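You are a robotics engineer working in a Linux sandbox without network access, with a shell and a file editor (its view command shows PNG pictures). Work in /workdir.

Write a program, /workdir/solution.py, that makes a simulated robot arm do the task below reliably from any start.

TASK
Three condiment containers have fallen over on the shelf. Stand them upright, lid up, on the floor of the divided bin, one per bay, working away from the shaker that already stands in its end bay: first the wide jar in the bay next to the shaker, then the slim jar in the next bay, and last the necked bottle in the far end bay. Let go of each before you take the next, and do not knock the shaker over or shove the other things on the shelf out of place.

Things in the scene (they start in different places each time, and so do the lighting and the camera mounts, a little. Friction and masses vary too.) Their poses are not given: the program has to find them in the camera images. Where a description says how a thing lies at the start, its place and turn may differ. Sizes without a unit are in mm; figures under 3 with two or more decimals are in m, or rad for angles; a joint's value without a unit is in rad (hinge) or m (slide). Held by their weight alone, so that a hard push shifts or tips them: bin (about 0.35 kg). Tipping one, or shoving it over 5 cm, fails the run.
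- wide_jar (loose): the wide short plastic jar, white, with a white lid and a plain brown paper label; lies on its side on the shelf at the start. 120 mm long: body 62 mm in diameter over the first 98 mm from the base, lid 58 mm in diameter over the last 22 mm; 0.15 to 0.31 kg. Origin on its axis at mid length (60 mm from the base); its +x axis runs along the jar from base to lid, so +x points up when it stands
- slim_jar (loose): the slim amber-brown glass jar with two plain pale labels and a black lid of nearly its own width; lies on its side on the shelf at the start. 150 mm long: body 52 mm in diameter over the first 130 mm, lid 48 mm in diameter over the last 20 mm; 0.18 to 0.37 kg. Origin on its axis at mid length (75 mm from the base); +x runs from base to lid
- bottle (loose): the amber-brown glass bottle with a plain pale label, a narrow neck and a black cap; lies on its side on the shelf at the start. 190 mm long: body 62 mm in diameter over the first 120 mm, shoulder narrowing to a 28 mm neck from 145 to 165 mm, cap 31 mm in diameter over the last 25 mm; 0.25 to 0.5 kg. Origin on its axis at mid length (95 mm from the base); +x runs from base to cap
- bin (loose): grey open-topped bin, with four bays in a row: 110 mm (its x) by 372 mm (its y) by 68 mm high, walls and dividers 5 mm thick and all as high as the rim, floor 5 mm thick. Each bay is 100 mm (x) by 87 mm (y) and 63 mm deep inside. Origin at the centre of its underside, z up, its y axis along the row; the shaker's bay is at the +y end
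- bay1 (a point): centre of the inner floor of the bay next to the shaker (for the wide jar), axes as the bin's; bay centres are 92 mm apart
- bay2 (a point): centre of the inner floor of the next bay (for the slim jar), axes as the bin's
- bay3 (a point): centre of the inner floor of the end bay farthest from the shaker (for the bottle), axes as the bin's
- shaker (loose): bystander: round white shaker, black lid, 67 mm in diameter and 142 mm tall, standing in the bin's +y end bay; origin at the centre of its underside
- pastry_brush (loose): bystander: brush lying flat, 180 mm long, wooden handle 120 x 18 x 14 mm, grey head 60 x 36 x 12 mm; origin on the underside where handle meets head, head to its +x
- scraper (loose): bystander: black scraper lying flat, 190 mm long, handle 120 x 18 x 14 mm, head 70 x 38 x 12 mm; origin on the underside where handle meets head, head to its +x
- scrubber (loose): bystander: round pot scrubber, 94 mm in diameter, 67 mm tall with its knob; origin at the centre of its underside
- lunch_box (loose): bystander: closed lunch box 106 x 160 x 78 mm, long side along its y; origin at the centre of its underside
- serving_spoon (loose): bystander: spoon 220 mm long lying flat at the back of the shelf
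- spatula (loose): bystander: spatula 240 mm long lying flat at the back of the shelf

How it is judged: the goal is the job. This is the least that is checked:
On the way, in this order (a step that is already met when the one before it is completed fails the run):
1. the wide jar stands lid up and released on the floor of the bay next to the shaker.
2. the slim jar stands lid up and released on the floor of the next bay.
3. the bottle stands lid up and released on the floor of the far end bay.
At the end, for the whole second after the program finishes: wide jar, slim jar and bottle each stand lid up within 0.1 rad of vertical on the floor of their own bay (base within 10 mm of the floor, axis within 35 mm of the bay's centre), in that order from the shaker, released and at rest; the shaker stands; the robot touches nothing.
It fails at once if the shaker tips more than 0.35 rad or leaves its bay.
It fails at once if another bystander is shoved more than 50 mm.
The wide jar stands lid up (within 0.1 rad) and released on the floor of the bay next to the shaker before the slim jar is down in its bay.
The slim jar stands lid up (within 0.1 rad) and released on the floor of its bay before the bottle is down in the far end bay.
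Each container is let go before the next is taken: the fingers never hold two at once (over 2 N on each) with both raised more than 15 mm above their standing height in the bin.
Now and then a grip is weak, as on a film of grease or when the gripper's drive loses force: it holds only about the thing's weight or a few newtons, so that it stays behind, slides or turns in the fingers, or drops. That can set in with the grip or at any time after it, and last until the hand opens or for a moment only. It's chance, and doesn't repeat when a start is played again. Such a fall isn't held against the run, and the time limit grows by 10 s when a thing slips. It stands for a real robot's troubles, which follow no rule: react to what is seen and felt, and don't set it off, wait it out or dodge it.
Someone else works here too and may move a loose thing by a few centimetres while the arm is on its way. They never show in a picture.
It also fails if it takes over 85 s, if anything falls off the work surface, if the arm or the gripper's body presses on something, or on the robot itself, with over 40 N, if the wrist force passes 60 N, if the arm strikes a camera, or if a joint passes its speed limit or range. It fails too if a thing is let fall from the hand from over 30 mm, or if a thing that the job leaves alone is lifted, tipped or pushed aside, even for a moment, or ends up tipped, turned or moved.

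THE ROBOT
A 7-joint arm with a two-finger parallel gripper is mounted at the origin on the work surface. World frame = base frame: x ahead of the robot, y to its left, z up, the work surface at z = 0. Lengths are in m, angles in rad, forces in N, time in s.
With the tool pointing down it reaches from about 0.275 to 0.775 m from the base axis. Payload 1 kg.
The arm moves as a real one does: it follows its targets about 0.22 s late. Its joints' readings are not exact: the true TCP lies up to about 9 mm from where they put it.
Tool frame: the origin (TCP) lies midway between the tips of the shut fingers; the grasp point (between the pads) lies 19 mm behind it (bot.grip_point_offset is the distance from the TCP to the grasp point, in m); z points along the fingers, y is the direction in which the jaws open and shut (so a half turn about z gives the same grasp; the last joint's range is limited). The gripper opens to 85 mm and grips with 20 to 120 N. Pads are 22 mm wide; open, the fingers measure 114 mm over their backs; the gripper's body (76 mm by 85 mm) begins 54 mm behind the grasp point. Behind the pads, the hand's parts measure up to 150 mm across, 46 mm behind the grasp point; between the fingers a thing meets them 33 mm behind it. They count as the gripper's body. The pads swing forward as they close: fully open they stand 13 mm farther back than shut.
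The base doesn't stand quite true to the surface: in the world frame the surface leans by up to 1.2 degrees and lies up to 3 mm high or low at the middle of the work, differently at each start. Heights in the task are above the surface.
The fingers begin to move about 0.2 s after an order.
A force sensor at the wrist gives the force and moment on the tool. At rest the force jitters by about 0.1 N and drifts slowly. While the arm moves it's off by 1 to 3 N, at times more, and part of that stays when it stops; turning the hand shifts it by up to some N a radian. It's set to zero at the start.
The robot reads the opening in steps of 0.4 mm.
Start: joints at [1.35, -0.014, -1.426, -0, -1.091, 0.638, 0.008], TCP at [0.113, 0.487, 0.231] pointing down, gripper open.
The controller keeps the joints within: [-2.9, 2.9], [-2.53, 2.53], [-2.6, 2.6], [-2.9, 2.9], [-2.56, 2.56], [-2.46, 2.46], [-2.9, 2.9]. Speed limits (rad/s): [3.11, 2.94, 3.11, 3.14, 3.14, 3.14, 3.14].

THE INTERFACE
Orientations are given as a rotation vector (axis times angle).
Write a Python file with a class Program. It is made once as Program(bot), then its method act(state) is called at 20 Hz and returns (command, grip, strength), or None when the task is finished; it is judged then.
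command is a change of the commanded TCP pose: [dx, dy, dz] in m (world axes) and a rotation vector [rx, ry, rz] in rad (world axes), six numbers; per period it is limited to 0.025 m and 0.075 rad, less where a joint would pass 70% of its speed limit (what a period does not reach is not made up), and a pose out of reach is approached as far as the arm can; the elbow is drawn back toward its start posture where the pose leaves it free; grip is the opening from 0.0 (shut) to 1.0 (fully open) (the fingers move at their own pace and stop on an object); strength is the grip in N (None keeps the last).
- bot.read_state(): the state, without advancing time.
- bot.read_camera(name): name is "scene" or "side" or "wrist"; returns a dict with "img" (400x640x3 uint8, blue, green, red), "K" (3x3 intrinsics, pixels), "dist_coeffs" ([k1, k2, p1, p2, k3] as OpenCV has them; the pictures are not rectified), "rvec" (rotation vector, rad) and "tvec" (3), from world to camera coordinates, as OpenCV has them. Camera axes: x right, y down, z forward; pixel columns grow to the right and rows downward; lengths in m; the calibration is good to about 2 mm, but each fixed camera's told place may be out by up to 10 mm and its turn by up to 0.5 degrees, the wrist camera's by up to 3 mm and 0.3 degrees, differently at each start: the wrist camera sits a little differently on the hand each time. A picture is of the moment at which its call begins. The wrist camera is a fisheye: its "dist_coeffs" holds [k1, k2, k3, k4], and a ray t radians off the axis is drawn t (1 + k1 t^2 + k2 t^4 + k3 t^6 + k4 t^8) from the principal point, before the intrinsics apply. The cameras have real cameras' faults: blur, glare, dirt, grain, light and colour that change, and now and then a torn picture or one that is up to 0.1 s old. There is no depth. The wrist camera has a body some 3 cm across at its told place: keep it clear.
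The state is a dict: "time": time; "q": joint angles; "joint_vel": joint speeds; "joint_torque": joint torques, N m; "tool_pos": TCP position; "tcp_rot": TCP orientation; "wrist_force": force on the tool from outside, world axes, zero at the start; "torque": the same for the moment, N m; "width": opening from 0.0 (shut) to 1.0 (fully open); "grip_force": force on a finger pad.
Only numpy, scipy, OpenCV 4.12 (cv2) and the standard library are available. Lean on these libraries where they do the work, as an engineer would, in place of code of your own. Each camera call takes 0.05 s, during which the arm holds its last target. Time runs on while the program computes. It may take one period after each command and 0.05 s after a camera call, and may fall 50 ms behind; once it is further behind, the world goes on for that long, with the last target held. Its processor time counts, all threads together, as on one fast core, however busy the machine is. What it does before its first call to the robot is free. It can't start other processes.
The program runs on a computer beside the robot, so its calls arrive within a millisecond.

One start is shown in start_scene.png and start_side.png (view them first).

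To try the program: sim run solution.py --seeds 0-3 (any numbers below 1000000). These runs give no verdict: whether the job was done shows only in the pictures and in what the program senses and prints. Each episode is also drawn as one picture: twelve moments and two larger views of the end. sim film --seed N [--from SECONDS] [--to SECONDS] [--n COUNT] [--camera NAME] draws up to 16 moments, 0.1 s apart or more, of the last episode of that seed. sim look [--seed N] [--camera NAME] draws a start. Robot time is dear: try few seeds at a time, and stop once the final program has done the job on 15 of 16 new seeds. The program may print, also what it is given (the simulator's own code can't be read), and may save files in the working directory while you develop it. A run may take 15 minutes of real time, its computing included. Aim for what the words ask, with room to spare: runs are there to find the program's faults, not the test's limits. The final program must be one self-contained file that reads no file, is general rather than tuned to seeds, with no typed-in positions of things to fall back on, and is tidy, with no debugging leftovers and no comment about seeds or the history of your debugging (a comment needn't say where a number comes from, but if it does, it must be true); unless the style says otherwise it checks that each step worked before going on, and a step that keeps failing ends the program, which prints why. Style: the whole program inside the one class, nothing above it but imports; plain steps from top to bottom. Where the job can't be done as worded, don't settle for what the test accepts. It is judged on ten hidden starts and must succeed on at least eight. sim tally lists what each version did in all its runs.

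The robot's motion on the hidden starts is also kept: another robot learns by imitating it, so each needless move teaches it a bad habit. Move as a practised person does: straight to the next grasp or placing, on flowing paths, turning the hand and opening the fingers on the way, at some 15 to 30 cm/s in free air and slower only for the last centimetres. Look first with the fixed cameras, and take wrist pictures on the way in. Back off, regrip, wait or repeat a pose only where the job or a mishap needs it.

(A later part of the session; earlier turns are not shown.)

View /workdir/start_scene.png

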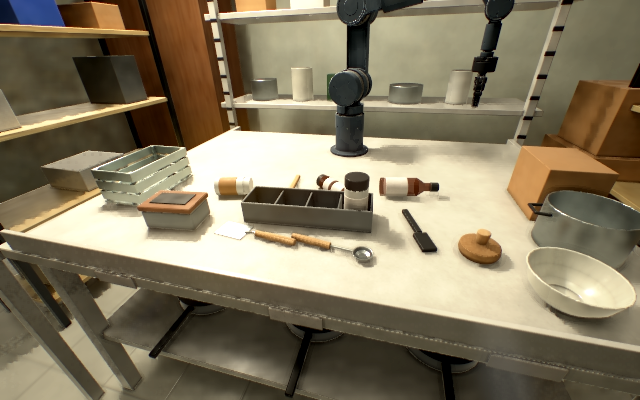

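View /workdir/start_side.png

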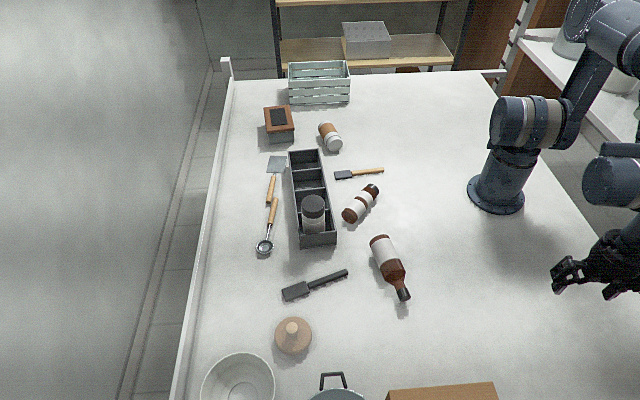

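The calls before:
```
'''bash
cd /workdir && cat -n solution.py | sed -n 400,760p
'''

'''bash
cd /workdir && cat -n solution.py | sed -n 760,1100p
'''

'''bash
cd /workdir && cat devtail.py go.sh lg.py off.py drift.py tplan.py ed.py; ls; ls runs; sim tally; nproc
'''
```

```text
   400	        points = spheres[:, :3] @ np.swapaxes(self.rotation(poses), -1, -2) + poses[..., None, :3]
   401	        gaps = np.minimum(np.maximum(.54 - np.abs(points[..., 1]), points[..., 2] - .15),
   402	                          points[..., 2] - self.shelf_level + .012)
   403	        for thing in things:
   404	            near = ((points - self.centre(thing)) ** 2).sum(-1) < (thing.reach + .1) ** 2
   405	            gaps[near] = np.minimum(gaps[near], self.distance(thing, points[near]))
   406	        return (gaps - spheres[:, 3]).min(-1)
   407	
   408	    def cramp(self, room):
   409	        return (np.maximum(.014 - room, 0) / .007) ** 2
   410	
   411	    def strain(self, q):
   412	        """Cost of joints near their limits or of a nearly straight elbow."""
   413	        margin = np.minimum((self.RANGES - np.abs(q)).min(-1), -q[..., 2] - .15)
   414	        return (np.maximum(.3 - margin, 0) / .12) ** 2
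   415	
   416	    def plan_move(self, goal, way_in, thing=None, held=None):
   417	        """A move straight out, along the shortest arc that has room, and straight in to the goal."""
   418	        load, opening = np.empty((0, 4)), self.FULL_OPENING
   419	        if held:
   420	            heights = np.linspace(.008, thing.length - .008, 8)
   421	            radii, opening = np.interp(heights, *thing.profile) - .008, 2 * thing.radius
   422	            rim = [np.cross(held.axis, (0, 1, 0)), (0, 1, 0), np.cross((0, 1, 0), held.axis), (0, -1, 0)]
   423	            load = np.array([(*(held.base + h * held.axis + r * np.array(side)), .009)
   424	                             for h, r in zip(heights, radii) for side in rim])
   425	        out, above = self.pose + np.r_[self.way_out, 0, 0], goal + np.r_[way_in, 0, 0]
   426	        u = np.linspace(0, 1, 31)[:, None]
   427	        turned = np.clip(u / (.9 if held else .8), 0, 1)
   428	        angles = out[3:] + (above[3:] - out[3:]) * (turned + turned ** 2 * (3 - 2 * turned)) / 2
   429	        span = above[:3] - out[:3]
   430	        scale = min(1, np.linalg.norm(span) / .15 + np.abs(above - out)[3:].max())
   431	        arcs = []
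   432	        for rise in (0, .03, .06, .1, .15):
   433	            for swerve in (0, -.07, .07):
   434	                bump = np.array([swerve, 0, rise])
   435	                first = out[:3] + .2 * span + scale * .5 * self.way_out + bump
   436	                second = above[:3] - .15 * span + scale * (.4 if held else .7) * way_in + bump
   437	                line = ((1 - u) ** 3 * out[:3] + 3 * u * (1 - u) ** 2 * first + 3 * u ** 2 * (1 - u) * second
   438	                        + u ** 3 * above[:3])
   439	                arcs.append(np.c_[line, angles])
   440	        arcs = np.array(arcs)
   441	        probes = arcs[:, 3:-2:2]
   442	        wanted = .014 + .022 * np.sin(np.pi * u[3:-2:2, 0])
   443	        cost = (np.maximum(wanted - self.room(probes, opening, self.others(thing), load), 0) ** 2).max(1) / .008 ** 2
   444	        cost += self.strain(self.joints_for(probes[:, 1::3].reshape(-1, 5))).reshape(len(arcs), -1).max(1)
   445	        cost += np.linalg.norm(np.diff(arcs[..., :3], axis=1), axis=2).sum(1) / .04
   446	        return self.timed_move(np.r_[np.linspace(self.pose, out, 8)[:-1], arcs[cost.argmin()],
   447	                                     np.linspace(above, goal, 16)[1:]], .09 if held else .2, 7, 37)
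   448	
   449	    def timed_move(self, poses, entry_speed=SPEED, left=0, gate=0):
   450	        """Time a line of poses. It leaves its start at one index and waits, if it must, at the gate index."""
   451	        steps = np.diff(poses, axis=0)
   452	        lengths = np.linalg.norm(steps[:, :3], axis=1)
   453	        gone = np.cumsum(lengths)
   454	        speed = np.min([np.full(len(gone), self.SPEED), .1 + 4 * gone, .035 + 2.2 * (gone[-1] - gone),
   455	                        entry_speed + 4 * np.maximum(gone[gate] - gone, 0)], 0)
   456	        times = np.r_[0, np.cumsum(np.maximum(lengths / speed, np.hypot(*steps[:, 3:].T) / self.TURN_SPEED) + 1e-6)] + .15
   457	        clock = np.arange(0, times[-1] + .15, self.PERIOD)
   458	        path = gaussian_filter1d(np.array([np.interp(clock, times, c) for c in poses.T]).T, 1.7, axis=0, mode="nearest")
   459	        path[0], path[-1] = poses[0], poses[-1]
   460	        return SimpleNamespace(clock=clock, path=path, goal=poses[-1], offset=np.zeros(5), time=0., done=False,
   461	                               left_at=times[left], gate=times[gate], waited=0., last=None, forces=[])
   462	
   463	    # ------------------------------------------------------------------ moving
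   464	
   465	    def advance(self, move, may_enter):
   466	        """The next command of a move, bent toward its latest goal."""
   467	        now = self.bot.read_state()["time"]
   468	        elapsed = np.clip(now - (move.last or now), self.PERIOD, 2 * self.PERIOD)
   469	        move.last = now
   470	        lag = self.lag(move)
   471	        most = elapsed * np.array([.08, .08, .08, .5, .5])
   472	        move.offset += np.clip(.5 * lag, -most, most)
   473	        aligned = np.abs(lag[:3]).max() < .008 and np.abs(lag[3:]).max() < .08
   474	        if move.time <= move.gate < move.time + elapsed and not (may_enter and aligned):
   475	            move.waited += elapsed
   476	            move.time = move.gate
   477	        else:
   478	            move.time += elapsed
   479	        blend = np.clip((move.time - move.left_at) / max(.7 * (move.gate - move.left_at), .01), 0, 1)
   480	        target = np.array([np.interp(move.time, move.clock, c) for c in move.path.T]) + blend * move.offset
   481	        wanted = target - self.pose
   482	        command = self.step_to(target)
   483	        short = np.linalg.norm(target - self.pose) / (np.linalg.norm(wanted) + 1e-9)
   484	        move.done = move.time >= move.clock[-1] and short < .01
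   485	        move.time -= elapsed * short
   486	        return command
   487	
   488	    def lag(self, move):
   489	        return move.goal - move.path[-1] - move.offset
   490	
   491	    def step_to(self, target):
   492	        """A command toward a pose, kept within what the controller carries out in one period."""
   493	        def twist(pose):
   494	            turn = Rotation.from_matrix(self.rotation(pose) @ self.rotation(self.pose).T).as_rotvec()
   495	            return np.r_[pose[:3] - self.pose[:3], turn]
   496	
   497	        step = twist(target)
   498	        rates = np.linalg.pinv(self.kinematics(np.array([self.state["q"]]))[2][0]) @ step
   499	        excess = max(1, np.linalg.norm(step[:3]) / .024, np.linalg.norm(step[3:]) / .073, np.abs(rates).max() / .09)
   500	        target = self.pose + (target - self.pose) / excess
   501	        step, self.pose = twist(target), target
   502	        return step, self.opening / self.FULL_OPENING, self.STRENGTH
   503	
   504	    def wait(self, condition, seconds):
   505	        deadline = self.state["time"] + seconds
   506	        while not condition() and self.state["time"] < deadline:
   507	            yield self.step_to(self.pose)
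   508	
   509	    def push(self, move):
   510	        """Force on the hand beyond what it felt a moment ago."""
   511	        move.forces.append(np.array(self.state["wrist_force"]))
   512	        if len(move.forces) < 10 or move.time < move.gate:
   513	            return 0.
   514	        return np.linalg.norm(move.forces[-1] - np.median(move.forces[-16:-3], 0))
   515	
   516	    def gap(self):
   517	        return self.FULL_OPENING * self.state["width"]
   518	
   519	    def measured_pose(self):
   520	        rot = Rotation.from_rotvec(self.state["tcp_rot"]).as_matrix()
   521	        heading = np.arctan2(rot[0, 1], -rot[1, 1])
   522	        middle = self.state["q"][0] - self.state["q"][6]
   523	        heading = middle + (heading - middle + np.pi) % (2 * np.pi) - np.pi
   524	        return np.r_[self.state["tool_pos"], heading, np.arctan2(-rot[2, 0], -rot[2, 2])]
   525	
   526	    def rotation(self, poses):
   527	        c, s, cl, sl = np.cos(poses[..., 3]), np.sin(poses[..., 3]), np.cos(poses[..., 4]), np.sin(poses[..., 4])
   528	        return np.stack([c * cl, s, -c * sl, s * cl, -c, -s * sl, -sl, 0 * c, -cl], -1).reshape(*poses.shape[:-1], 3, 3)
   529	
   530	    def kinematics(self, q):
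   531	        """Joint positions (the last is the TCP), hand rotations and Jacobians for rows of joint angles."""
   532	        turns = Rotation.from_rotvec((q[..., None] * self.AXES).reshape(-1, 3)).as_matrix().reshape(-1, 7, 3, 3)
   533	        rot, origins, axes = np.tile(np.eye(3), (len(q), 1, 1)), [0], []
   534	        for i in range(7):
   535	            origins.append(origins[-1] + rot @ self.LINKS[i])
   536	            axes.append(rot @ self.AXES[i])
   537	            rot = rot @ turns[:, i]
   538	        axes, origins = np.stack(axes, 1), np.stack(origins[1:], 1)
   539	        jacobian = np.concatenate([np.cross(axes, origins[:, -1:] - origins), axes], 2).transpose(0, 2, 1)
   540	        return origins, rot * (-1, -1, 1), jacobian
   541	
   542	    def joints_for(self, poses):
   543	        """The joint angles the controller would settle on for each pose."""
   544	        q = np.tile(self.home, (len(poses), 1))
   545	        q[:, 0] = np.arctan2(poses[:, 1], poses[:, 0])
   546	        q[:, 6] = q[:, 0] - poses[:, 3]
   547	        for _ in range(8):
   548	            origins, rot, jacobian = self.kinematics(q)
   549	            turn = Rotation.from_matrix(self.rotation(poses) @ rot.transpose(0, 2, 1)).as_rotvec()
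   550	            pull = .5 * (self.home - q)[..., None]
   551	            error = np.c_[poses[:, :3] - origins[:, -1], turn][..., None] - jacobian @ pull
   552	            transposed = jacobian.transpose(0, 2, 1)
   553	            step = (pull + transposed @ np.linalg.solve(jacobian @ transposed + 1e-4 * np.eye(6), error))[..., 0]
   554	            q += step / np.maximum(1, np.abs(step).max(1, keepdims=True) / .5)
   555	        return q
   556	
   557	    # ------------------------------------------------------------------ keeping track of things
   558	
   559	    def in_wrist_view(self, thing):
   560	        x, y, z = self.in_hand(thing, self.state, self.centre(thing)) - self.WRIST_CAMERA
   561	        return -.7 * z < x < z and abs(y) < z
   562	
   563	    def track(self, thing, view):
   564	        """Update a resting thing's pose from a wrist picture. The middle one of three sightings counts."""
   565	        start = thing.sightings[-1] if thing.sightings else thing
   566	        seen = self.locate(thing, [view], start, (.01, .01, .008, .01, .01, .1), thing.good_share)
   567	        if seen.share < .4 or seen.score < .9 and thing is not self.bin:
   568	            return
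   569	        seen.time = view.time
   570	        thing.sightings = [old for old in thing.sightings[-2:] if view.time - old.time < 1] + [seen]
   571	        long_axis = 2 if thing.boxes is None else 1
   572	        marks = np.array([np.r_[s.pos, s.pos + .1 * s.rot[:, long_axis]] for s in thing.sightings])
   573	        apart = np.linalg.norm(marks[:, None] - marks, axis=2).sum(1) - 1e-4 * np.arange(len(marks))
   574	        thing.pos, thing.rot = thing.sightings[apart.argmin()].pos, thing.sightings[apart.argmin()].rot
   575	        if thing in self.containers and abs(thing.rot[2, 2]) < .05 and thing.pos[2] < thing.radius + .03:
   576	            self.shelf_level = thing.pos[2] - thing.radius
   577	        if thing is self.wide and abs(thing.rot[2, 2]) < .5:
   578	            self.vote_on_lid(0 * self.lid_by_shading(view))
   579	
   580	    def locate_again(self, thing, views):
   581	        """Update a resting thing's pose from both fixed cameras at once, which also gives its height."""
   582	        before = thing.pos, thing.rot
   583	        if self.fit(thing, views, self.others(thing), (.015, .015, .01, .005, .005, .05), 2)[0] < .5:
   584	            thing.pos, thing.rot = before
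   585	
   586	    def settled(self, thing):
   587	        """Whether the last two sightings are fresh and agree with the pose in use."""
   588	        recent = thing.sightings[-2:]
   589	        return (len(recent) == 2 and self.state["time"] - recent[-1].time < .6
   590	                and all(np.linalg.norm(seen.pos - thing.pos) < .009 for seen in recent))
   591	
   592	    def still_held(self, thing, held, view):
   593	        """Whether a wrist picture shows the container where it should be in the hand."""
   594	        self.put_in_hand(thing, held, view.state)
   595	        seen = self.refine(thing, [view], [], self.centre(thing), thing.rot, (.004, .004, .004, .05, .05, .05))
   596	        ends = np.array([[.04], [thing.length]])
   597	        moved = np.linalg.norm(seen.pos + ends * seen.rot[:, 2] - thing.pos - ends * thing.rot[:, 2], axis=1).max()
   598	        return seen.share > .3 and moved < .01
   599	
   600	    def line_up(self, thing, held, view, fixes):
   601	        """Correct the bin's place by where a fixed camera sees the carried container relative to it.
   602	
   603	        That cancels the errors of both the camera and the arm. Each camera counts across its line of sight only."""
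   604	        self.put_in_hand(thing, held, view.state)
   605	        before = self.bin.pos
   606	        if not self.register(view):
   607	            return
   608	        if self.bin.pos is not before:
   609	            fixes.update(side=[], scene=[])
   610	        seen = self.locate(thing, [view], thing, (.008, .008, .008, .03, .03, .03), .5)
   611	        if seen.share < .45:
   612	            return
   613	        expected = thing.pos + .02 * thing.rot[:, 2]
   614	        miss = seen.pos + .02 * seen.rot[:, 2] - expected
   615	        across = np.cross(expected - view.eye, self.UP)
   616	        axes = np.array([across, np.cross(across, expected - view.eye)])
   617	        axes *= np.array([[1], [.3]]) / np.linalg.norm(axes, axis=1, keepdims=True)
   618	        fixes[view.camera] = fixes[view.camera][-2:] + [(axes, self.bin.pos - miss)]
   619	        rows, values = [.05 * np.eye(3)], [np.zeros(3)]
   620	        for recent in filter(None, fixes.values()):
   621	            place = np.median([pos for _, pos in (recent + recent[-1:])[:3]], 0)
   622	            rows.append(recent[-1][0])
   623	            values.append(recent[-1][0] @ (place - self.bin.pos))
   624	        shift = np.linalg.lstsq(np.concatenate(rows), np.concatenate(values))[0]
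   625	        self.bin.pos = self.bin.pos + shift
   626	        for camera in fixes:
   627	            self.camera_shift[camera] += shift
   628	
   629	    def lined_up(self, fixes):
   630	        """Whether both fixed cameras have given two fixes, and their latest agree with the bin's place."""
   631	        return all(len(recent) > 1 and abs(recent[-1][0][0] @ (recent[-1][1] - self.bin.pos)) < .004
   632	                   for recent in fixes.values())
   633	
   634	    def in_hand(self, thing, state, point=None):
   635	        """A container's base and axis in the tool frame, where the jaws centre it."""
   636	        to_hand = Rotation.from_rotvec(state["tcp_rot"]).inv()
   637	        if point is not None:
   638	            return to_hand.apply(point - state["tool_pos"])
   639	        axis = to_hand.apply(thing.rot[:, 2]) * (1, 0, 1)
   640	        return SimpleNamespace(base=to_hand.apply(thing.pos - state["tool_pos"]) * (1, 0, 1),
   641	                               axis=axis / np.linalg.norm(axis))
   642	
   643	    def put_in_hand(self, thing, held, state):
   644	        hand = Rotation.from_rotvec(state["tcp_rot"])
   645	        thing.pos = hand.apply(held.base) + state["tool_pos"]
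   646	        thing.rot = (hand * Rotation.align_vectors(held.axis, self.UP)[0]).as_matrix()
   647	
   648	    def vote_on_lid(self, evidence):
   649	        """Swap the wide jar's ends, leaving its label where it is, if the evidence so far says so."""
   650	        jar = self.wide
   651	        jar.lid_votes += evidence
   652	        if jar.lid_votes < 0:
   653	            jar.lid_votes, jar.sightings = -jar.lid_votes, []
   654	            jar.pos, jar.rot = jar.pos + .088 * jar.rot[:, 2], jar.rot * (-1, 1, -1)
   655	
   656	    def lid_by_shading(self, view):
   657	        """Positive if the wide jar's white lid is at the end where it is thought to be.
   658	
   659	        A cylinder's shading is the same all along its axis, so it goes on far past the label at the lid end only."""
   660	        jar = self.wide
   661	        eye = (view.eye - jar.pos) @ jar.rot
   662	        visible = np.arccos(min(1, jar.radius / np.hypot(*eye[:2])))
   663	        turns = np.arctan2(eye[1], eye[0]) + np.linspace(-.8, .8, 9) * visible
   664	        ring = .030 * np.c_[np.cos(turns), np.sin(turns), 0 * turns]
   665	        beyond = np.array([[.037, .039, .041], [.048, .050, .051], [.060, .063, .066], [.068, .070, .072]])
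   666	        heights = .044 + np.array([beyond, -beyond]).ravel()
   667	        points = (ring[:, None] + heights[:, None] * self.UP) @ jar.rot.T + jar.pos
   668	        if self.in_sight(view, points.reshape(-1, 3), self.others(jar)).mean() < .9:
   669	            return 0.
   670	        seen = np.log(self.sample(view.image, self.project(view, points)).reshape(9, 2, 4, 3, 3).mean(3))
   671	        at_lid, at_base = np.abs(seen[:, :, 1:] - seen[:, :, :1]).mean((0, 2, 3))
   672	        return (at_base - at_lid) / (at_base + at_lid + .02)
   673	
   674	    def register(self, view):
   675	        """Shift a fixed camera so that it sees the bin where that is known to be, or follow a bin that was moved."""
   676	        usual = self.bin_share.get(view.camera)
   677	        seen = self.locate(self.bin, [view], self.bin, (.01, .01, .005, .003, .003, .03), .8 * (usual or 0))
   678	        if seen.share < .7 * self.bin_share.setdefault(view.camera, seen.share):
   679	            return False
   680	        shift = self.bin.pos - seen.pos
   681	        if usual and np.linalg.norm(shift) > .015:
   682	            self.bin.pos, self.bin.rot, self.bin.sightings = seen.pos, seen.rot, []
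   683	        else:
   684	            self.camera_shift[view.camera] += shift
   685	            view.eye += shift
   686	            self.bin.rot = Rotation.from_matrix([self.bin.rot, seen.rot]).mean().as_matrix()
   687	        return True
   688	
   689	    # ------------------------------------------------------------------ finding things in pictures
   690	
   691	    def fixed_views(self):
   692	        return [self.take_picture("side"), self.take_picture("scene")]
   693	
   694	    def take_picture(self, camera):
   695	        state = self.bot.read_state()
   696	        shot = self.bot.read_camera(camera)
   697	        rot = Rotation.from_rotvec(shot["rvec"]).as_matrix()
   698	        image = cv2.GaussianBlur(np.float32(shot["img"]), (0, 0), .7)
   699	        image += 3 + .1 * np.percentile(image[100:300:8, 160:480:8], 75)
   700	        looks = cv2.GaussianBlur(cv2.transform(cv2.log(image), self.TO_LOOK), (0, 0), 1.5 if camera == "wrist" else .7)
   701	        hand = self.hand_spheres(self.FULL_OPENING * min(state["width"], 1))[:-1]
   702	        hand[:, :3] = Rotation.from_rotvec(state["tcp_rot"]).apply(hand[:, :3]) + state["tool_pos"]
   703	        joints = self.kinematics(np.array([state["q"]]))[0][0]
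   704	        arm = np.linspace(joints[:5], joints[1:6], 5).reshape(-1, 3)
   705	        hand = np.r_[hand, np.c_[arm, np.full(len(arm), .06)]]
   706	        return SimpleNamespace(camera=camera, time=state["time"], state=state, image=image, looks=looks, hand=hand,
   707	                               K=np.array(shot["K"]), lens=np.array(shot["dist_coeffs"]), rot=rot,
   708	                               eye=self.camera_shift[camera] - rot.T @ np.array(shot["tvec"]))
   709	
   710	    def find(self, thing, views, height, rot):
   711	        """Search the whole work area for a thing that rests with its centre at a height."""
   712	        step = max(.014, thing.reach / 9)
   713	        grid = np.mgrid[.2:.82:step, -.52:.52:step, height:height + 1][..., 0].transpose(1, 2, 0)
   714	        seen = self.sample(cv2.blur(views[0].looks, (3, 3)), self.project(views[0], grid))
   715	        seen -= median_filter(seen, (15, 15, 1), mode="nearest")
   716	        salience = seen @ np.float32((-.3, 1) if thing.looks[..., 1].std() > .03 else (-1, 0))
   717	        salience = cv2.dilate(salience, cv2.getStructuringElement(cv2.MORPH_ELLIPSE, (5, 5)))
   718	        grid = grid[salience >= np.percentile(salience, 78)]
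   719	        turns = 1 if thing.boxes is None and abs(rot[2, 2]) > .99 else 20 if thing.reach < .15 else 32
   720	        rots = Rotation.from_rotvec(np.arange(turns)[:, None] * 2 * np.pi / turns * self.UP).as_matrix() @ rot
   721	        return max((self.refine(thing, views, self.others(thing), *guess, (.01, .01, .004, .005, .005, .15))
   722	                    for guess in self.search(thing, views, *self.combine(grid, rots), 5)), key=lambda r: r.score)
   723	
   724	    def count_bays(self, views):
   725	        """The bays look alike, so try the bin at other places along its row and the other way round."""
   726	        bin_, spread = self.bin, (.012, .012, .004, .005, .005, .05)
   727	        for shifts in ((0, -.092, -.046, .046, .092), (0, -.023, .023)):
   728	            best = max((self.refine(bin_, views, self.things, self.centre(bin_) + shift * bin_.rot[:, 1], bin_.rot, spread)
   729	                        for shift in shifts), key=lambda result: result.share)
   730	            bin_.pos, bin_.rot = best.pos, best.rot
   731	        turned = self.refine(bin_, views, self.things, self.centre(bin_), bin_.rot * (-1, -1, 1), spread)
   732	        best = max(best, turned, key=lambda result: result.score + result.share)
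   733	        bin_.pos, bin_.rot = best.pos, best.rot
   734	        for view in views:
   735	            self.register(view)
   736	        return best
   737	
   738	    def locate(self, thing, views, start, spread, good_share):
   739	        """Fit a thing from a start pose, and search the surroundings if that fit is not good."""
   740	        centre, others = start.pos + start.rot @ thing.centre, self.others(thing)
   741	        results = [self.refine(thing, views, others, centre, start.rot, spread)]
   742	        if results[0].share < good_share:
   743	            grid = centre + np.mgrid[-.06:.061:.012, -.06:.061:.012, 0:1].reshape(3, -1).T
   744	            rots = Rotation.from_rotvec(np.linspace(-.04, .04, 7)[:, None] / thing.reach * self.UP).as_matrix()
   745	            results += [self.refine(thing, views, others, *guess, spread)
   746	                        for guess in self.search(thing, views, *self.combine(grid, rots @ start.rot), 2)]
   747	        return max(results, key=lambda result: result.share + .5 * result.score + .1 * (result is results[0]))
   748	
   749	    def combine(self, centres, rots):
   750	        return np.repeat(centres, len(rots), 0), np.tile(rots, (len(centres), 1, 1))
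   751	
   752	    def erase(self, thing, views):
   753	        """Paint a found thing over with shelf, so that it can't be taken for another."""
   754	        for view in views:
   755	            hull = cv2.convexHull(np.int32(np.round(self.project(view, thing.edges[0] @ thing.rot.T + thing.pos))))
   756	            around = self.sample(view.looks, hull.mean(0) + 1.4 * (hull - hull.mean(0)))[:, 0]
   757	            shelf = float(np.percentile(around[:, 0], 65)), float(np.median(around[:, 1]))
   758	            cv2.fillConvexPoly(view.looks, hull, shelf)
   759	            cv2.polylines(view.looks, [hull], True, shelf, 2)
   760
```

```text
   760	
   761	    def search(self, thing, views, centres, rots, count, axes=np.eye(3)):
   762	        """The few best distinct (centre, rot) near the given ones, shifted along two axes and turned about a third."""
   763	        scores, tries = self.match(thing, views[0], centres, rots, self.PROBES // 2), 20
   764	        for scale, keep in ((1, 6 * count), (.6, 3 * count), (.35, 2 * count)):
   765	            best = np.repeat(self.leaders(scores, centres, rots, keep), tries)
   766	            jitter = self.rng.normal(size=(len(best), 3)) * (.007, .007, .012 / thing.reach) * scale
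   767	            jitter[::tries] = 0
   768	            centres = centres[best] + jitter[:, :2] @ axes[:2]
   769	            rots = Rotation.from_rotvec(jitter[:, 2:] * axes[2]).as_matrix() @ rots[best]
   770	            scores = np.average([self.match(thing, view, centres, rots, self.PROBES) for view in views], 0,
   771	                                (2, 1, 1)[:len(views)])
   772	            best = scores.reshape(-1, tries).argmax(1) + np.arange(0, len(scores), tries)
   773	            scores, centres, rots = scores[best], centres[best], rots[best]
   774	        return [(centres[i], rots[i]) for i in self.leaders(scores, centres, rots, count)
   775	                if scores[i] > scores.max() - .12]
   776	
   777	    def leaders(self, scores, centres, rots, count):
   778	        """Indices of the best poses that differ from each other."""
   779	        scores, found = scores.copy(), []
   780	        while len(found) < count and scores.max() > -1:
   781	            i = scores.argmax()
   782	            found.append(i)
   783	            near = np.flatnonzero(((centres - centres[i]) ** 2).sum(1) < .02 ** 2)
   784	            scores[near[np.einsum("mij,ij->m", rots[near], rots[i]) > 2.85]] = -1
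   785	        return np.array(found)
   786	
   787	    def match(self, thing, view, centres, rots, probes):
   788	        """Correlation of the picture with the thing's looks, for many poses at once."""
   789	        centres, rots = np.float32(centres), np.float32(rots)
   790	        eye = np.einsum("mi,mij->mj", np.float32(view.eye) - centres, rots)
   791	        template = (eye @ np.float32(self.directions.T)).argmax(1)
   792	        points = thing.spots[template, :probes] @ rots.transpose(0, 2, 1).copy() + centres[:, None]
   793	        pixels = self.project(view, points)
   794	        seen = np.concatenate([self.sample(view.looks, pixels[i:i + 30000]) for i in range(0, len(pixels), 30000)])
   795	        seen -= np.full((1, probes), 1 / probes, np.float32) @ seen
   796	        seen, model = seen.reshape(len(seen), -1), thing.looks[template, :probes].reshape(len(seen), -1)
   797	        joint, power, own = (np.einsum("ij,ij->i", a, b) for a, b in ((seen, model), (seen, seen), (model, model)))
   798	        return joint / np.sqrt((power + .02 * probes) * (own + 1e-6))
   799	
   800	    def refine(self, thing, views, others, centre, rot, spread):
   801	        """Fit a guessed pose to each view in turn, ending with the first, and score it by edges and looks."""
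   802	        trial = self.Thing(**vars(thing))
   803	        trial.pos, trial.rot = centre - rot @ thing.centre, rot
   804	        marks, weights = [], []
   805	        for view in views[::-1]:
   806	            share, count = self.fit(trial, [view], others, spread)
   807	            marks.append((share, self.match(thing, view, self.centre(trial)[None], trial.rot[None], self.PROBES)[0]))
   808	            weights.append(min(count, 80) + 1)
   809	        share, look = np.average(marks, 0, weights)
   810	        return SimpleNamespace(pos=trial.pos, rot=trial.rot, share=share, score=share + look)
   811	
   812	    def fit(self, thing, views, others, spread, reach=1):
   813	        """Move the thing until its edges lie on those in the pictures. Returns the share found and the number sought.
   814	
   815	        spread says how far the pose may be out: shifts, then turns about the centre, in world axes."""
   816	        total, firmness = np.zeros(6), np.diag(np.array(spread) ** -2.)
   817	        for window in np.geomspace(reach * thing.reach / 10, .002, 2 + reach):
   818	            centre = self.centre(thing)
   819	            rows = np.concatenate([self.measure_edges(thing, view, others, window) for view in views])
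   820	            if len(rows) < 20:
   821	                return 0., len(rows)
   822	            jacobian, (error, strength, worth) = rows[:, :6], rows[:, 6:].T
   823	            tolerance = np.maximum(.4 * window * np.linalg.norm(jacobian[:, :3], axis=1), .7)
   824	            change = np.zeros(6)
   825	            for scale in (3, 2, 1, 1):
   826	                weight = strength * worth / (1 + ((error - jacobian @ change) / (scale * tolerance)) ** 2) ** 2 / 4
   827	                change = np.linalg.solve((jacobian.T * weight) @ jacobian + firmness,
   828	                                         jacobian.T @ (weight * error) - firmness @ total)
   829	            total += change
   830	            thing.rot = Rotation.from_rotvec(change[3:]).as_matrix() @ thing.rot
   831	            thing.pos = centre + change[:3] - thing.rot @ thing.centre
   832	        return np.average(strength * (np.abs(error - jacobian @ change) < 1.7 * tolerance), weights=worth), len(rows)
   833	
   834	    def measure_edges(self, thing, view, others, window):
   835	        """Look across each visible edge for the step in look that it should show.
   836	
   837	        One row per edge point: pixels moved per pose change (6), pixels off, strength, worth."""
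   838	        points, tangent, across, step = self.visible_edges(thing, view, others)
   839	        if not len(points):
   840	            return np.empty((0, 9))
   841	        pixels = self.project(view, points)
   842	        slopes = (self.project(view, points[:, None] + 1e-4 * np.eye(3)) - pixels[:, None]) / 1e-4
   843	        along = np.einsum("ni,nij->nj", tangent, slopes)
   844	        along /= np.linalg.norm(along, axis=1, keepdims=True)
   845	        normal = along[:, ::-1] * (1, -1)
   846	        normal *= np.sign(np.einsum("ni,nij,nj->n", across, slopes, normal))[:, None]
   847	        gain = np.einsum("nij,nj->ni", slopes, normal)
   848	
   849	        window = np.maximum(window * np.linalg.norm(gain, axis=1), 1.5)
   850	        half = int(min(window.max() * 1.5, 36)) + 3
   851	        offsets = np.arange(-half, half + 1.)
   852	        line = pixels[:, None] + offsets[:, None] * normal[:, None]
   853	        profile = sum(self.sample(view.image, line + shift * along[:, None]) for shift in (-1.5, 0, 1.5))
   854	        contrast = (profile[:, 2:] - profile[:, :-2]) / cv2.blur(profile, (9, 1))[:, 1:-1] @ self.TO_LOOK.T
   855	        size = np.linalg.norm(step, axis=1, keepdims=True)
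   856	        response = np.where(size > .2, np.einsum("nij,nj->ni", contrast, step / (size + 1e-9)), np.abs(contrast[..., 0]))
   857	        peaks = (response[:, 1:-1] >= response[:, :-2]) & (response[:, 1:-1] >= response[:, 2:])
   858	        merit = peaks * np.sqrt(np.maximum(response[:, 1:-1], 0)) * np.exp(-.5 * (offsets[2:-2] / window[:, None]) ** 2)
   859	        i = merit.argmax(1)
   860	        a, b, c = (response[np.arange(len(i)), i + j] for j in range(3))
   861	        error = offsets[i + 2] + np.clip(.5 * (a - c) / (a - 2 * b + c - 1e-9), -.5, .5)
   862	        strength = np.clip(b / .12, 0, 1) * (merit.max(1) > 0)
   863	        return np.c_[gain, np.cross(points - self.centre(thing), gain), error, strength, np.where(size > .2, 1, .5)]
   864	
   865	    def visible_edges(self, thing, view, others):
   866	        """The edge points that the camera should see, their tangents, directions across and steps in look."""
   867	        point, tangent, left, right, left_look, right_look, behind = thing.edges
   868	        ray = (view.eye - thing.pos) @ thing.rot - point
   869	        ray /= np.linalg.norm(ray, axis=1, keepdims=True)
   870	        sees_left, sees_right = (left * ray).sum(1) > 0, (right * ray).sum(1) > 0
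   871	        step = np.where(sees_left[:, None], left_look, behind) - np.where(sees_right[:, None], right_look, behind)
   872	        keep = np.flatnonzero(((sees_left != sees_right) | (sees_left & step.any(1)))
   873	                              & (np.abs((tangent * ray).sum(1)) < .97))
   874	        point = point @ thing.rot.T + thing.pos
   875	        keep = keep[self.in_sight(view, point[keep], others, thing)]
   876	        return point[keep], tangent[keep] @ thing.rot.T, np.cross(ray[keep], tangent[keep]) @ thing.rot.T, step[keep]
   877	
   878	    def in_sight(self, view, points, others, own=None):
   879	        """Which points are inside the picture and hidden neither by a thing nor by the hand."""
   880	        depth = np.linalg.norm(view.eye - points, axis=1, keepdims=True)
   881	        ray = (view.eye - points) / depth
   882	        trace = points[:, None] + ray[:, None] * np.minimum(np.geomspace(.006, .3, 14), depth)[..., None]
   883	        clear = (np.abs(self.project(view, points) - (320, 200)) < (290, 192)).all(1)
   884	        if own is not None:
   885	            clear &= self.distance(own, trace).min(1) > -.001
   886	        for other in others:
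   887	            offset = self.centre(other) - points
   888	            near = clear & ((offset ** 2).sum(1) - (offset * ray).sum(1) ** 2 < other.reach ** 2)
   889	            if near.any():
   890	                clear[near] = self.distance(other, trace[near]).min(1) > .002
   891	        centres = view.hand[:, :3] - view.eye
   892	        along = np.clip(-ray @ centres.T, 0, depth)
   893	        miss = (centres ** 2).sum(1) + 2 * along * (ray @ centres.T) + along ** 2
   894	        return clear & (miss > (view.hand[:, 3] + .003) ** 2).all(1)
   895	
   896	    def project(self, view, points):
   897	        """Pixels of world points. (OpenCV's projectPoints also builds Jacobians, which the search has no time for.)"""
   898	        x, y, z = view.rot.astype(points.dtype) @ (points.reshape(-1, 3) - view.eye.astype(points.dtype)).T
   899	        k, K = view.lens.tolist(), view.K.tolist()
   900	        if view.camera == "wrist":
   901	            r = np.sqrt(x * x + y * y) + 1e-9
   902	            t = np.arctan2(r, z)
   903	            s = t * t
   904	            scale = t / r * (1 + s * (k[0] + s * (k[1] + s * (k[2] + s * k[3]))))
   905	        else:
   906	            s = np.minimum((x * x + y * y) / (z * z), 2)
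   907	            scale = (1 + s * (k[0] + s * (k[1] + s * k[4]))) / z
   908	        pixels = np.stack([K[0][0] * scale * x + K[0][2], K[1][1] * scale * y + K[1][2]], -1)
   909	        return pixels.reshape(*points.shape[:-1], 2)
   910	
   911	    def sample(self, image, pixels):
   912	        return cv2.remap(image, np.float32(pixels), None, cv2.INTER_LINEAR, borderMode=cv2.BORDER_REPLICATE)
   913	
   914	    # ------------------------------------------------------------------ shapes
   915	
   916	    def make_things(self):
   917	        k = np.arange(400) + .5
   918	        z, turn = 1 - k / 200, k * np.pi * (3 - np.sqrt(5))
   919	        self.directions = np.c_[np.sqrt(1 - z * z) * np.cos(turn), np.sqrt(1 - z * z) * np.sin(turn), z]
   920	        W, P, A, B, G = self.WHITE, self.PAPER, self.AMBER, self.BLACK, self.GREY
   921	        self.wide = self.round_thing("wide jar", [
   922	            (0, 31, W), (14, 31.3, P), (74, 31.3, W), (97, 31, G), (98, 29, W), (120, 29, W)])
   923	        self.slim = self.round_thing("slim jar", [
   924	            (0, 26, A), (12, 26.3, W), (60, 26.3, A), (73, 26.3, W), (105, 26.3, A), (130, 26, A), (130, 24, B),
   925	            (150, 24, B)])
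   926	        self.bottle = self.round_thing("bottle", [
   927	            (0, 31, A), (12, 31.3, W), (85, 31.3, A), (120, 31, A), (145, 14, A), (165, 14, B), (165, 15.5, B),
   928	            (190, 15.5, B)])
   929	        self.scrubber = self.round_thing("scrubber", [(0, 47, P), (20, 47, P), (34, 28, P), (34, 13, P), (67, 13, P)])
   930	        bays = [((0, y, 34), (100, 87, 68)) for y in (-138, -46, 46, 138)]
   931	        shaker = [((0, 138, 90), (66, 66, 44), W, W), ((0, 138, 130), (66, 66, 36), B, B)]
   932	        self.bin = self.box_thing("bin", [((0, 0, 34), (110, 372, 68), self.RIM, G)], bays, shaker)
   933	        self.brush = self.box_thing("brush", [((-60, 0, 7), (120, 18, 14), P, P), ((30, 0, 6), (60, 36, 12), G, G)])
   934	        self.scraper = self.box_thing("scraper", [((-60, 0, 7), (120, 18, 14), B, B), ((35, 0, 6), (70, 38, 12), B, B)])
   935	        self.lunch_box = self.box_thing("lunch box", [
   936	            ((0, 0, 31), (96, 150, 62), G, G), ((0, 0, 69), (106, 160, 14), P, P), ((0, 0, 77), (55, 105, 2), B, B)])
   937	        self.containers = [self.wide, self.slim, self.bottle]
   938	        self.wide.grip_heights = (.086, .091)
   939	        self.slim.grip_heights = (.100, .090, .114)
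   940	        self.bottle.grip_heights = (.104, .095, .111)
   941	        self.wide.lid_votes = 0.
   942	        self.bin.good_share = self.scrubber.good_share = 0.
   943	
   944	    def round_thing(self, name, rows):
   945	        """A solid of revolution about its z axis, from rows of (height, radius, look from there on) in mm."""
   946	        z = np.array([0] + [row[0] for row in rows] + [rows[-1][0]]) / 1000
   947	        r = np.array([0] + [row[1] for row in rows] + [0]) / 1000
   948	        looks = [rows[0][2]] + [row[2] for row in rows]
   949	        length = np.hypot(np.diff(z), np.diff(r))
   950	        edges, step = [], np.pi / 12
   951	
   952	        def point(i, turn, u=0.):
   953	            radius = r[i] + u * (r[i + 1] - r[i])
   954	            return np.array([radius * np.cos(turn), radius * np.sin(turn), z[i] + u * (z[i + 1] - z[i])])
   955	
   956	        def normal(i, turn):
   957	            rise = z[i + 1] - z[i]
   958	            return np.array([rise * np.cos(turn), rise * np.sin(turn), r[i] - r[i + 1]]) / length[i]
   959	
   960	        for turn in np.arange(24) * step:
   961	            for i in range(1, len(looks)):
   962	                edges.append((point(i, turn), (-np.sin(turn), np.cos(turn), 0), normal(i, turn), normal(i - 1, turn),
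   963	                              looks[i], looks[i - 1], self.SHELF))
   964	                count = round((z[i + 1] - z[i]) / .008)
   965	                for u in (np.arange(count) + .5) / max(count, 1):
   966	                    edges.append((point(i, turn, u), (point(i, turn, 1) - point(i, turn)) / length[i],
   967	                                  normal(i, turn - step / 2), normal(i, turn + step / 2), looks[i], looks[i],
   968	                                  self.SHELF))
   969	        return self.make_thing(name, edges, lambda p: np.array(looks)[np.searchsorted(z[1:-1], p[..., 2])],
   970	                               profile=(z[1:-1], r[1:-1]), radius=r[1], length=z[-1], boxes=None)
   971	
   972	    def box_thing(self, name, boxes, hollows=(), contents=()):
   973	        """Boxes (centre, size, top look, side look) in mm, with open-topped hollows and contents that have no edges."""
   974	        edges = []
   975	
   976	        def add_edge(centre, size, a, b, sign, *looks):
   977	            along = np.cross(a, b)
   978	            count = int(np.ceil(abs(along @ size) / 14))
   979	            for u in (np.arange(count) + .5) / count - .5:
   980	                edges.append(((centre + (a / 2 + b / 2 + u * along) * size) / 1000, sign * along, a, sign * b, *looks))
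   981	
   982	        for side in np.array([(1., 0, 0), (0, 1, 0), (-1, 0, 0), (0, -1, 0)]):
   983	            for centre, size, top_look, side_look in boxes:
   984	                add_edge(centre, size, self.UP, side, 1, top_look, side_look, self.SHELF)
   985	                add_edge(centre, size, -self.UP, side, 1, side_look, side_look, self.SHELF)
   986	                add_edge(centre, size, np.cross(self.UP, side), side, 1, side_look, side_look, self.SHELF)
   987	            for centre, size in hollows:
   988	                add_edge(centre, size, self.UP, side, -1, self.RIM, self.HOLLOW, self.HOLLOW)
   989	        boxes = [*boxes, *contents]
   990	        solids = np.array([box[:2] for box in boxes]) / 1000
   991	
   992	        def look_at(p):
   993	            nearest = (np.abs(p[..., None, :] - solids[:, 0]) - solids[:, 1] / 2).max(-1).argmin(-1)
   994	            return np.array([box[3] for box in boxes])[nearest]
   995	
   996	        return self.make_thing(name, edges, look_at, boxes=solids)
   997	
   998	    def make_thing(self, name, edges, look_at, **shape):
   999	        """An edge point is (point, tangent, left normal, right normal, left look, right look, look behind)."""
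  1000	        thing = self.Thing(name=name, pos=np.zeros(3), rot=np.eye(3), sightings=[], good_share=.6, **shape)
  1001	        thing.edges = [np.array(column, float) for column in zip(*edges)]
  1002	        low, high = thing.edges[0].min(0), thing.edges[0].max(0)
  1003	        if thing.boxes is not None:
  1004	            high[2] = (thing.boxes[:, 0, 2] + thing.boxes[:, 1, 2] / 2).max()
  1005	        thing.centre = (low + high) / 2
  1006	        thing.reach = np.linalg.norm(thing.edges[0] - thing.centre, axis=1).max()
  1007	
  1008	        # One template per direction of view, by ray casting: spots on the thing and in a halo around it.
  1009	        toward = self.directions[:, None]
  1010	        spots = self.rng.uniform(low - .012, high + .012, (len(toward), 300, 3)) + 2 * thing.reach * toward
  1011	        nearest, gap = spots.copy(), np.ones(spots.shape[:2])
  1012	        for _ in range(24):
  1013	            ahead = self.distance(thing, spots)
  1014	            closer = (ahead < gap) & (gap > .001)
  1015	            nearest[closer], gap[closer] = spots[closer], ahead[closer]
  1016	            spots -= toward * np.maximum(.9 * ahead, .003)[..., None]
  1017	        usable = np.argsort((gap > .001) & (np.abs(gap - .009) > .007), axis=1, kind="stable")[:, :self.PROBES, None]
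  1018	        nearest, gap = np.take_along_axis(nearest, usable, 1), np.take_along_axis(gap[..., None], usable, 1)
  1019	        looks = np.where(gap > .001, self.SHELF, look_at(nearest))
  1020	        looks -= looks.mean(1, keepdims=True)
  1021	        thing.spots = np.float32(nearest - thing.centre)
  1022	        thing.looks = np.float32(looks / np.sqrt((looks ** 2).sum((1, 2), keepdims=True) + 1e-6))
  1023	        return thing
  1024	
  1025	    def centre(self, thing):
  1026	        return thing.pos + thing.rot @ thing.centre
  1027	
  1028	    def distance(self, thing, points):
  1029	        """Signed distance from world points to a thing."""
  1030	        x, y, z = np.moveaxis((points - thing.pos) @ thing.rot, -1, 0)
  1031	        if thing.boxes is None:
  1032	            parts = [(np.hypot(x, y) - np.interp(z, *thing.profile), np.abs(z - thing.length / 2) - thing.length / 2)]
  1033	        else:
  1034	            parts = [[np.abs(p - c) - s / 2 for p, c, s in zip((x, y, z), *box)] for box in thing.boxes]
  1035	        return np.min([np.sqrt((np.maximum(gaps, 0) ** 2).sum(0)) + np.minimum(np.max(gaps, 0), 0) for gaps in parts], 0)
  1036	
  1037	    def hand_spheres(self, opening):
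  1038	        """The hand as spheres (x, y, z, radius) in the tool frame; the last is the wrist camera."""
  1039	        w = opening / 2
  1040	        z = -.1017 + np.sqrt(.0575 ** 2 - (w - .0055) ** 2)
  1041	        rods = [((.005, w + .006, z + .039, .0065), (.005, w + .007, z + .008, .0075), 4),      # pad
  1042	                ((.007, w + .010, z, .008), (.007, w + .025, z - .007, .008), 2),               # knuckle
  1043	                ((.007, w + .025, z - .018, .009), (.007, .060, -.112, .011), 3),               # outer link
  1044	                ((.013, w + .005, z - .003, .007), (.013, .020, -.094, .007), 4),               # inner link
  1045	                ((.011, .020, -.106, .020), (.013, .016, -.150, .027), 3)]                      # body
  1046	        quarter = np.concatenate([np.linspace(*rod) for rod in rods])
  1047	        wrist = [(0, 0, -.19, .045), (0, 0, -.24, .05), (0, 0, -.312, .08), (*self.WRIST_CAMERA, .02)]
  1048	        return np.concatenate([quarter * (sx, sy, 1, 1) for sx in (1, -1) for sy in (1, -1)] + [wrist])
```

```text

import pickle, time, os, traceback
Base = Program
class Program(Base):
    def __init__(s, bot):
        s.ticks=[]; s.pics=[]; s.ev=[]
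        class B:
            grip_point_offset=bot.grip_point_offset
            def read_state(_): return bot.read_state()
            def read_camera(_,n):
                st=bot.read_state(); c=bot.read_camera(n); s.pics.append(dict(cam=n,state=st,shot=c,fits=[],shift=s.camera_shift[n].copy(),poses=s.snap())); return c
        Base.__init__(s,B())
    def snap(s): return {t.name:(t.pos.copy(),t.rot.copy()) for t in getattr(s,'things',[])}
    def make_things(s):
        Base.make_things(s)
    def log(s,*a): s.ev.append('%.2f '%s.state['time']+' '.join(str(np.round(x,3)) if isinstance(x,(float,np.floating,np.ndarray)) else str(x) for x in a))
    def refine(s,thing,views,*a,**k):
        r=Base.refine(s,thing,views,*a,**k)
        s.pics[-1]['fits'].append((thing.name,r.pos.copy(),r.rot.copy(),r.share,r.score)); return r
    def choose_grasp(s,t):
        t0=time.process_time(); g=Base.choose_grasp(s,t)
        s.log('GRASP',t.name,'B' if g.flipped else 'A',g.slant,g.height,'open',g.opening,'room',g.room,g.pose,'place',g.place_heading,'cpu',time.process_time()-t0); return g
    def plan_move(s,*a,**k):
        t0=time.process_time(); m=Base.plan_move(s,*a,**k); s.log('MOVE',m.goal,'T',m.clock[-1],'gate',m.gate,'top',m.path[:,2].max(),'cpu',time.process_time()-t0); return m
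    def track(s,t,v,*a):
        n=len(s.pics[-1]['fits']); t0=time.process_time(); r=Base.track(s,t,v,*a); f=s.pics[-1]['fits'][n:]
        if f:
            b=max(f,key=lambda x:x[4])
            s.log('  track',t.name,'n',len(f),'share',b[3],'score',b[4],(b[1]*1000).round(1),b[2][:,2 if t.boxes is None else 1],'->',(t.pos*1000).round(1),'ms',round(1000*(time.process_time()-t0)), getattr(t,'lid_votes',''))
        return r
    def still_held(s,t,h,v):
        n=len(s.pics[-1]['fits']); r=Base.still_held(s,t,h,v); b=s.pics[-1]['fits'][-1]
        x=s.in_hand(SimpleNamespace(pos=b[1],rot=b[2]),v.state)
        s.log('  held' if r else 'DOUBT','share',b[3],'score',b[4],((x.base-h.base)*1000).round(1),x.axis-h.axis); return r
    def find_in_hand(s,t,h):
        b,a=h.base,h.axis; yield from Base.find_in_hand(s,t,h); s.log('INHAND',(b*1000).round(1),a,'->',(h.base*1000).round(1),h.axis,[round(float(f[3]),2) for f in s.pics[-1]['fits']])
    def find_again(s,t):
        yield from Base.find_again(s,t); s.log('FOUND',t.name,t.pos,t.rot[:,2],sorted([(round(float(f[4]),2),round(float(f[3]),2)) for f in s.pics[-1]['fits']])[::-1][:6])
    def locate_again(s,t,v):
        p=t.pos; Base.locate_again(s,t,v); s.log('  track again',t.name,(p*1000).round(1),(t.pos*1000).round(1))
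    def line_up(s,t,h,v,fx):
        n=len(s.pics[-1]['fits']); b0=s.bin.pos.copy(); t0=time.process_time(); r=Base.line_up(s,t,h,v,fx); f=s.pics[-1]['fits'][n:]
        s.log('  held line',v.camera,[round(float(x[3]),2) for x in f],'miss',((f[-1][1]-t.pos)*1000).round(1),f[-1][2][:,2]-t.rot[:,2],'bin',(s.bin.pos*1000).round(1),s.bin.rot[0,1],'ms',round(1000*(time.process_time()-t0))); return r
    def check_standing(s,t,views,*a):
        try: return Base.check_standing(s,t,views,*a)
        finally: s.log('STAND',t.name,'off',((t.pos-s.bay(t))@s.bin.rot*1000).round(1),t.rot[:,2],'shift',np.round(np.r_[s.camera_shift['side'],s.camera_shift['scene']]*1000))
    def grip(s,t):
        s.log('CLOSE'); h=yield from Base.grip(s,t); s.log('GRIPPED',s.gap(),s.state['grip_force'],(h.base*1000).round(1),h.axis); return h
    def let_go(s,t,*a):
        s.log('OPEN',s.measured_pose(),s.pose); return (yield from Base.let_go(s,t,*a))
    def save(s):
        pickle.dump(dict(ticks=s.ticks,pics=s.pics,ev=s.ev,end=s.snap()),open('/workdir/runs/new.pkl','wb'))
    def act(s,state):
        try: r=Base.act(s,state)
        except Exception: traceback.print_exc(); print(traceback.format_exc()); r=None
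        s.ticks.append((state,s.pose.copy(),s.opening))
        if not hasattr(s,'fh'): s.fh=open('/workdir/runs/new.log','wb'); s.np=0; s.ne=0
        pickle.dump((s.ticks[-1],s.pics[s.np:],s.ev[s.ne:]),s.fh); s.fh.flush(); s.np=len(s.pics); s.ne=len(s.ev)
        return r
#!/bin/bash
# usage: go.sh seed...
cd /workdir; mkdir -p runs; cat solution.py devtail.py > dev.py
for s in "$@"; do sim run dev.py --seeds $s; mv runs/new.log runs/$s.log; done
import pickle,sys,numpy as np,cv2
np.set_printoptions(precision=3,suppress=True,linewidth=170)
def load(seed):
    f=open('/workdir/runs/%s.log'%seed,'rb'); T=[];P=[];E=[]
    while True:
        try: t,p,e=pickle.load(f)
        except Exception: break
        T.append(t);P+=p;E+=e
    return T,P,E
if __name__=='__main__':
    T,P,E=load(sys.argv[1]); m=sys.argv[2] if len(sys.argv)>2 else 'e'
    a,b=(float(sys.argv[3]),float(sys.argv[4])) if len(sys.argv)>3 else (0,999)
    if m in 'eE':
        for e in E:
            if a<=float(e.split()[0])<=b and (m=='e' or '  track' not in e and '  held' not in e): print(e)
    if m=='t':
        for s,p,o in T:
            if a<=s['time']<=b: print('%.2f'%s['time'],(s['tool_pos']*1000).round(1),'cmd',(p[:3]*1000).round(1),p[3:].round(2),'F',s['wrist_force'].round(1),'M',s['torque'].round(2),'w %.1f/%.0f g %.1f'%(s['width']*85,o*1000,s['grip_force']))
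import os,pickle,glob,time,hashlib,inspect,numpy as np,cv2
cv2.setNumThreads(1)
np.set_printoptions(precision=3,suppress=True,linewidth=170)
from solution import Program
from scipy.spatial.transform import Rotation as R
from lg import load
class Bot:
    grip_point_offset=.0187
    def __init__(s,d): s.d=d
    def read_state(s): return s.d['state']
    def read_camera(s,n): return s.d[n]
_mk=Program.make_things
def cached(s):
    h=hashlib.md5(''.join(inspect.getsource(f) for f in (_mk,Program.round_thing,Program.box_thing,Program.make_thing)).encode()+repr((s.SHELF,s.WHITE,s.PAPER,s.AMBER,s.BLACK,s.GREY,s.RIM,s.HOLLOW,s.PROBES)).encode()).hexdigest()
    f='/tmp/things_%s.pkl'%h
    if not os.path.exists(f):
        k=set(vars(s)); _mk(s); pickle.dump({a:b for a,b in vars(s).items() if a not in k},open(f,'wb'))
    vars(s).update(pickle.load(open(f,'rb')))
Program.make_things=cached
def mk(d): return Program(Bot(d))
def draw(P,v,things,sc=1,g=.6,col=(0,255,0)):
    im=cv2.resize(np.uint8(255*(np.clip(v.image-6,0,255)/255)**g),None,fx=sc,fy=sc,interpolation=cv2.INTER_CUBIC)
    for t in things:
        pts=P.visible_edges(t,v,[o for o in things if o is not t])[0]
        if len(pts):
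            for u in P.project(v,pts): cv2.circle(im,tuple(np.int32(np.round(u*sc+(sc-1)/2))),1,col,-1)
    return im
def replay(P,p):
    P.bot=Bot({'state':p['state'],p['cam']:p['shot']}); P.state=p['state']; P.camera_shift[p['cam']]=p['shift'].copy()
    al=[P.lunch_box,P.bin,P.scrubber,P.bottle,P.slim,P.wide,P.brush,P.scraper]; P.things=[]
    for t in al:
        if t.name in p['poses']: t.pos,t.rot=p['poses'][t.name]; P.things.append(t)
    return P.take_picture(p['cam'])
if __name__=='__main__':
    import sys
    T,pics,E=load(sys.argv[1]); a,b=float(sys.argv[2]),float(sys.argv[3]); st=int(sys.argv[4]) if len(sys.argv)>4 else 1
    P=mk({'state':T[0][0]}); ims=[]
    for p in [p for p in pics if a<=p['state']['time']<=b][::st][:16]:
        v=replay(P,p); best={}
        for f in p['fits']:
            if f[0] not in best or f[4]>best[f[0]][4]: best[f[0]]=f
        show=[]
        for t in P.things:
            if t.name in best: t.pos,t.rot=best[t.name][1:3]; show.append(t)
        im=draw(P,v,show or P.things); cv2.putText(im,'%.2f '%v.time+' '.join('%s %.2f/%.2f'%(k[:4],f[3],f[4]) for k,f in best.items()),(3,20),0,.6,(0,255,255),2); ims.append(im)
    n=3 if len(ims)<=12 else 4
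    while len(ims)%n: ims.append(ims[0]*0)
    cv2.imwrite('m.png',np.vstack([np.hstack(ims[i:i+n]) for i in range(0,len(ims),n)]))
from off import *
import sys
T,pics,E=load(sys.argv[1]); P=mk({'state':T[0][0]}); a,b=float(sys.argv[2]),float(sys.argv[3])
t=np.array([x[0]['time'] for x in T]); C=np.array([x[1] for x in T])
pt=np.array([p['state']['time'] for p in pics])
ts=np.r_[t[1:]-.05,t[-1]]   # time at which each command was issued
for i,(s,c,o) in enumerate(T):
    if a<=t[i]<=b:
        d=np.mean([[np.interp(t[i]-lag,ts,C[:,k]) for k in range(5)] for lag in (.15,.2,.25,.3,.35)],0)
        er=(R.from_rotvec(s['tcp_rot'])*R.from_matrix(P.rotation(d)).inv()).as_rotvec()
        st=C[i]-C[i-1]
        print('%.2f'%t[i],'err',((s['tool_pos']-d[:3])*1000).round(1),er.round(3),'step',(np.linalg.norm(st[:3])*1000).round(1),st[3:].round(3),'q',s['q'].round(2),'v',np.abs(s['joint_vel']).max().round(2),np.abs(s['joint_vel']).argmax(),'F',s['wrist_force'].round(0))
from off import *
for f in sorted(glob.glob('data/s_*')):
    P=mk(pickle.load(open(f,'rb'))); t0=time.process_time(); P.survey(); print(f,'%.2f'%(time.process_time()-t0))
    for t in P.containers:
        t0=time.process_time(); g=P.choose_grasp(t); t1=time.process_time(); m=P.plan_move(g.pose,g.way_in); t2=time.process_time()
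        r1=P.room(m.path[m.clock<m.gate][8:],.085,P.things).min(); q1=P.joints_for(m.path)
        P.pose=g.pose; P.way_out=.035*P.UP; h=P.planned_hold(g); goal=P.place_pose(t,h,g.place_heading); m2=P.plan_move(goal,.09*P.UP,t,h)
        q2=P.joints_for(m2.path); q=np.r_[q1,q2]
        print('  %-8s %s a%.2f s%.3f o%.0f room %.0f/%.0f/%.0f psi %.2f>%.2f T %.1f %.1f top %.2f %.2f marg %.2f q3max %.2f cpu %.0f %.0f'%(t.name,'AB'[g.flipped],g.slant,g.height,g.opening*1000,g.room*1000,r1*1000,1000*P.room(goal,.084,P.others(t)),g.pose[3],goal[3],m.clock[-1],m2.clock[-1],m.path[:,2].max(),m2.path[:,2].max(),(P.RANGES-abs(q)).min(),q[:,2].max(),1000*(t1-t0),1000*(t2-t1)))
        t.pos,t.rot=P.bay(t),np.eye(3); P.pose=goal; P.way_out=-.06*P.rotation(goal)[:,2]; P.state=dict(P.state,q=q2[-1])
class Ed:
    def __init__(s,f): s.f=f; s.s=open(f).read()
    def sub(s,a,b,new):
        i=s.s.index(a); j=s.s.index(b,i); s.s=s.s[:i]+new+s.s[j:]
    def rep(s,a,b):
        assert a in s.s,a
        s.s=s.s.replace(a,b)
    def save(s): open(s.f,'w').write(s.s)
P.pkl
bench.py
c.py
cal.py
crate.py
data
dev.py
devtail.py
drift.py
ed.py
explore.py
go.sh
grab.py
kin.py
kin2.py
kin3.py
lat.py
lg.py
m.png
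m0.png
m1.png
m2.png
m3.png
off.py
percep.py
pics
runs
solution.py
start_scene.png
start_side.png
t12.py
tb.py
tb2.py
tp.py
tplan.py
1.log
10.log
11.log
2.log
3.log
4.log
5.log
6.log
7.log
8.log
9.log
version 1, grab.py: 2 runs, on seeds 0-1; peak wrist force 0 N, highest fall 0 mm, largest shift of a thing to be left alone 0 mm
version 2, explore.py: 1 runs, on seeds 1; peak wrist force 1 N, highest fall 0 mm, largest shift of a thing to be left alone 0 mm
version 3, grab.py: 30 runs, on seeds 0-29; peak wrist force 0 N, highest fall 0 mm, largest shift of a thing to be left alone 0 mm
version 4, dev.py: 1 runs, on seeds 1; peak wrist force 47 N, highest fall 8 mm, largest shift of a thing to be left alone 2 mm
version 5, dev.py: 2 runs, on seeds 1-2; peak wrist force 20 N, highest fall 0 mm, largest shift of a thing to be left alone 0 mm
version 6, dev.py: 3 runs, on seeds 3-5; peak wrist force 23 N, highest fall 0 mm, largest shift of a thing to be left alone 0 mm
version 7, dev.py: 6 runs, on seeds 6-11; peak wrist force 26 N, highest fall 0 mm, largest shift of a thing to be left alone 0 mm
The program as it stands hasn't run.
4
```

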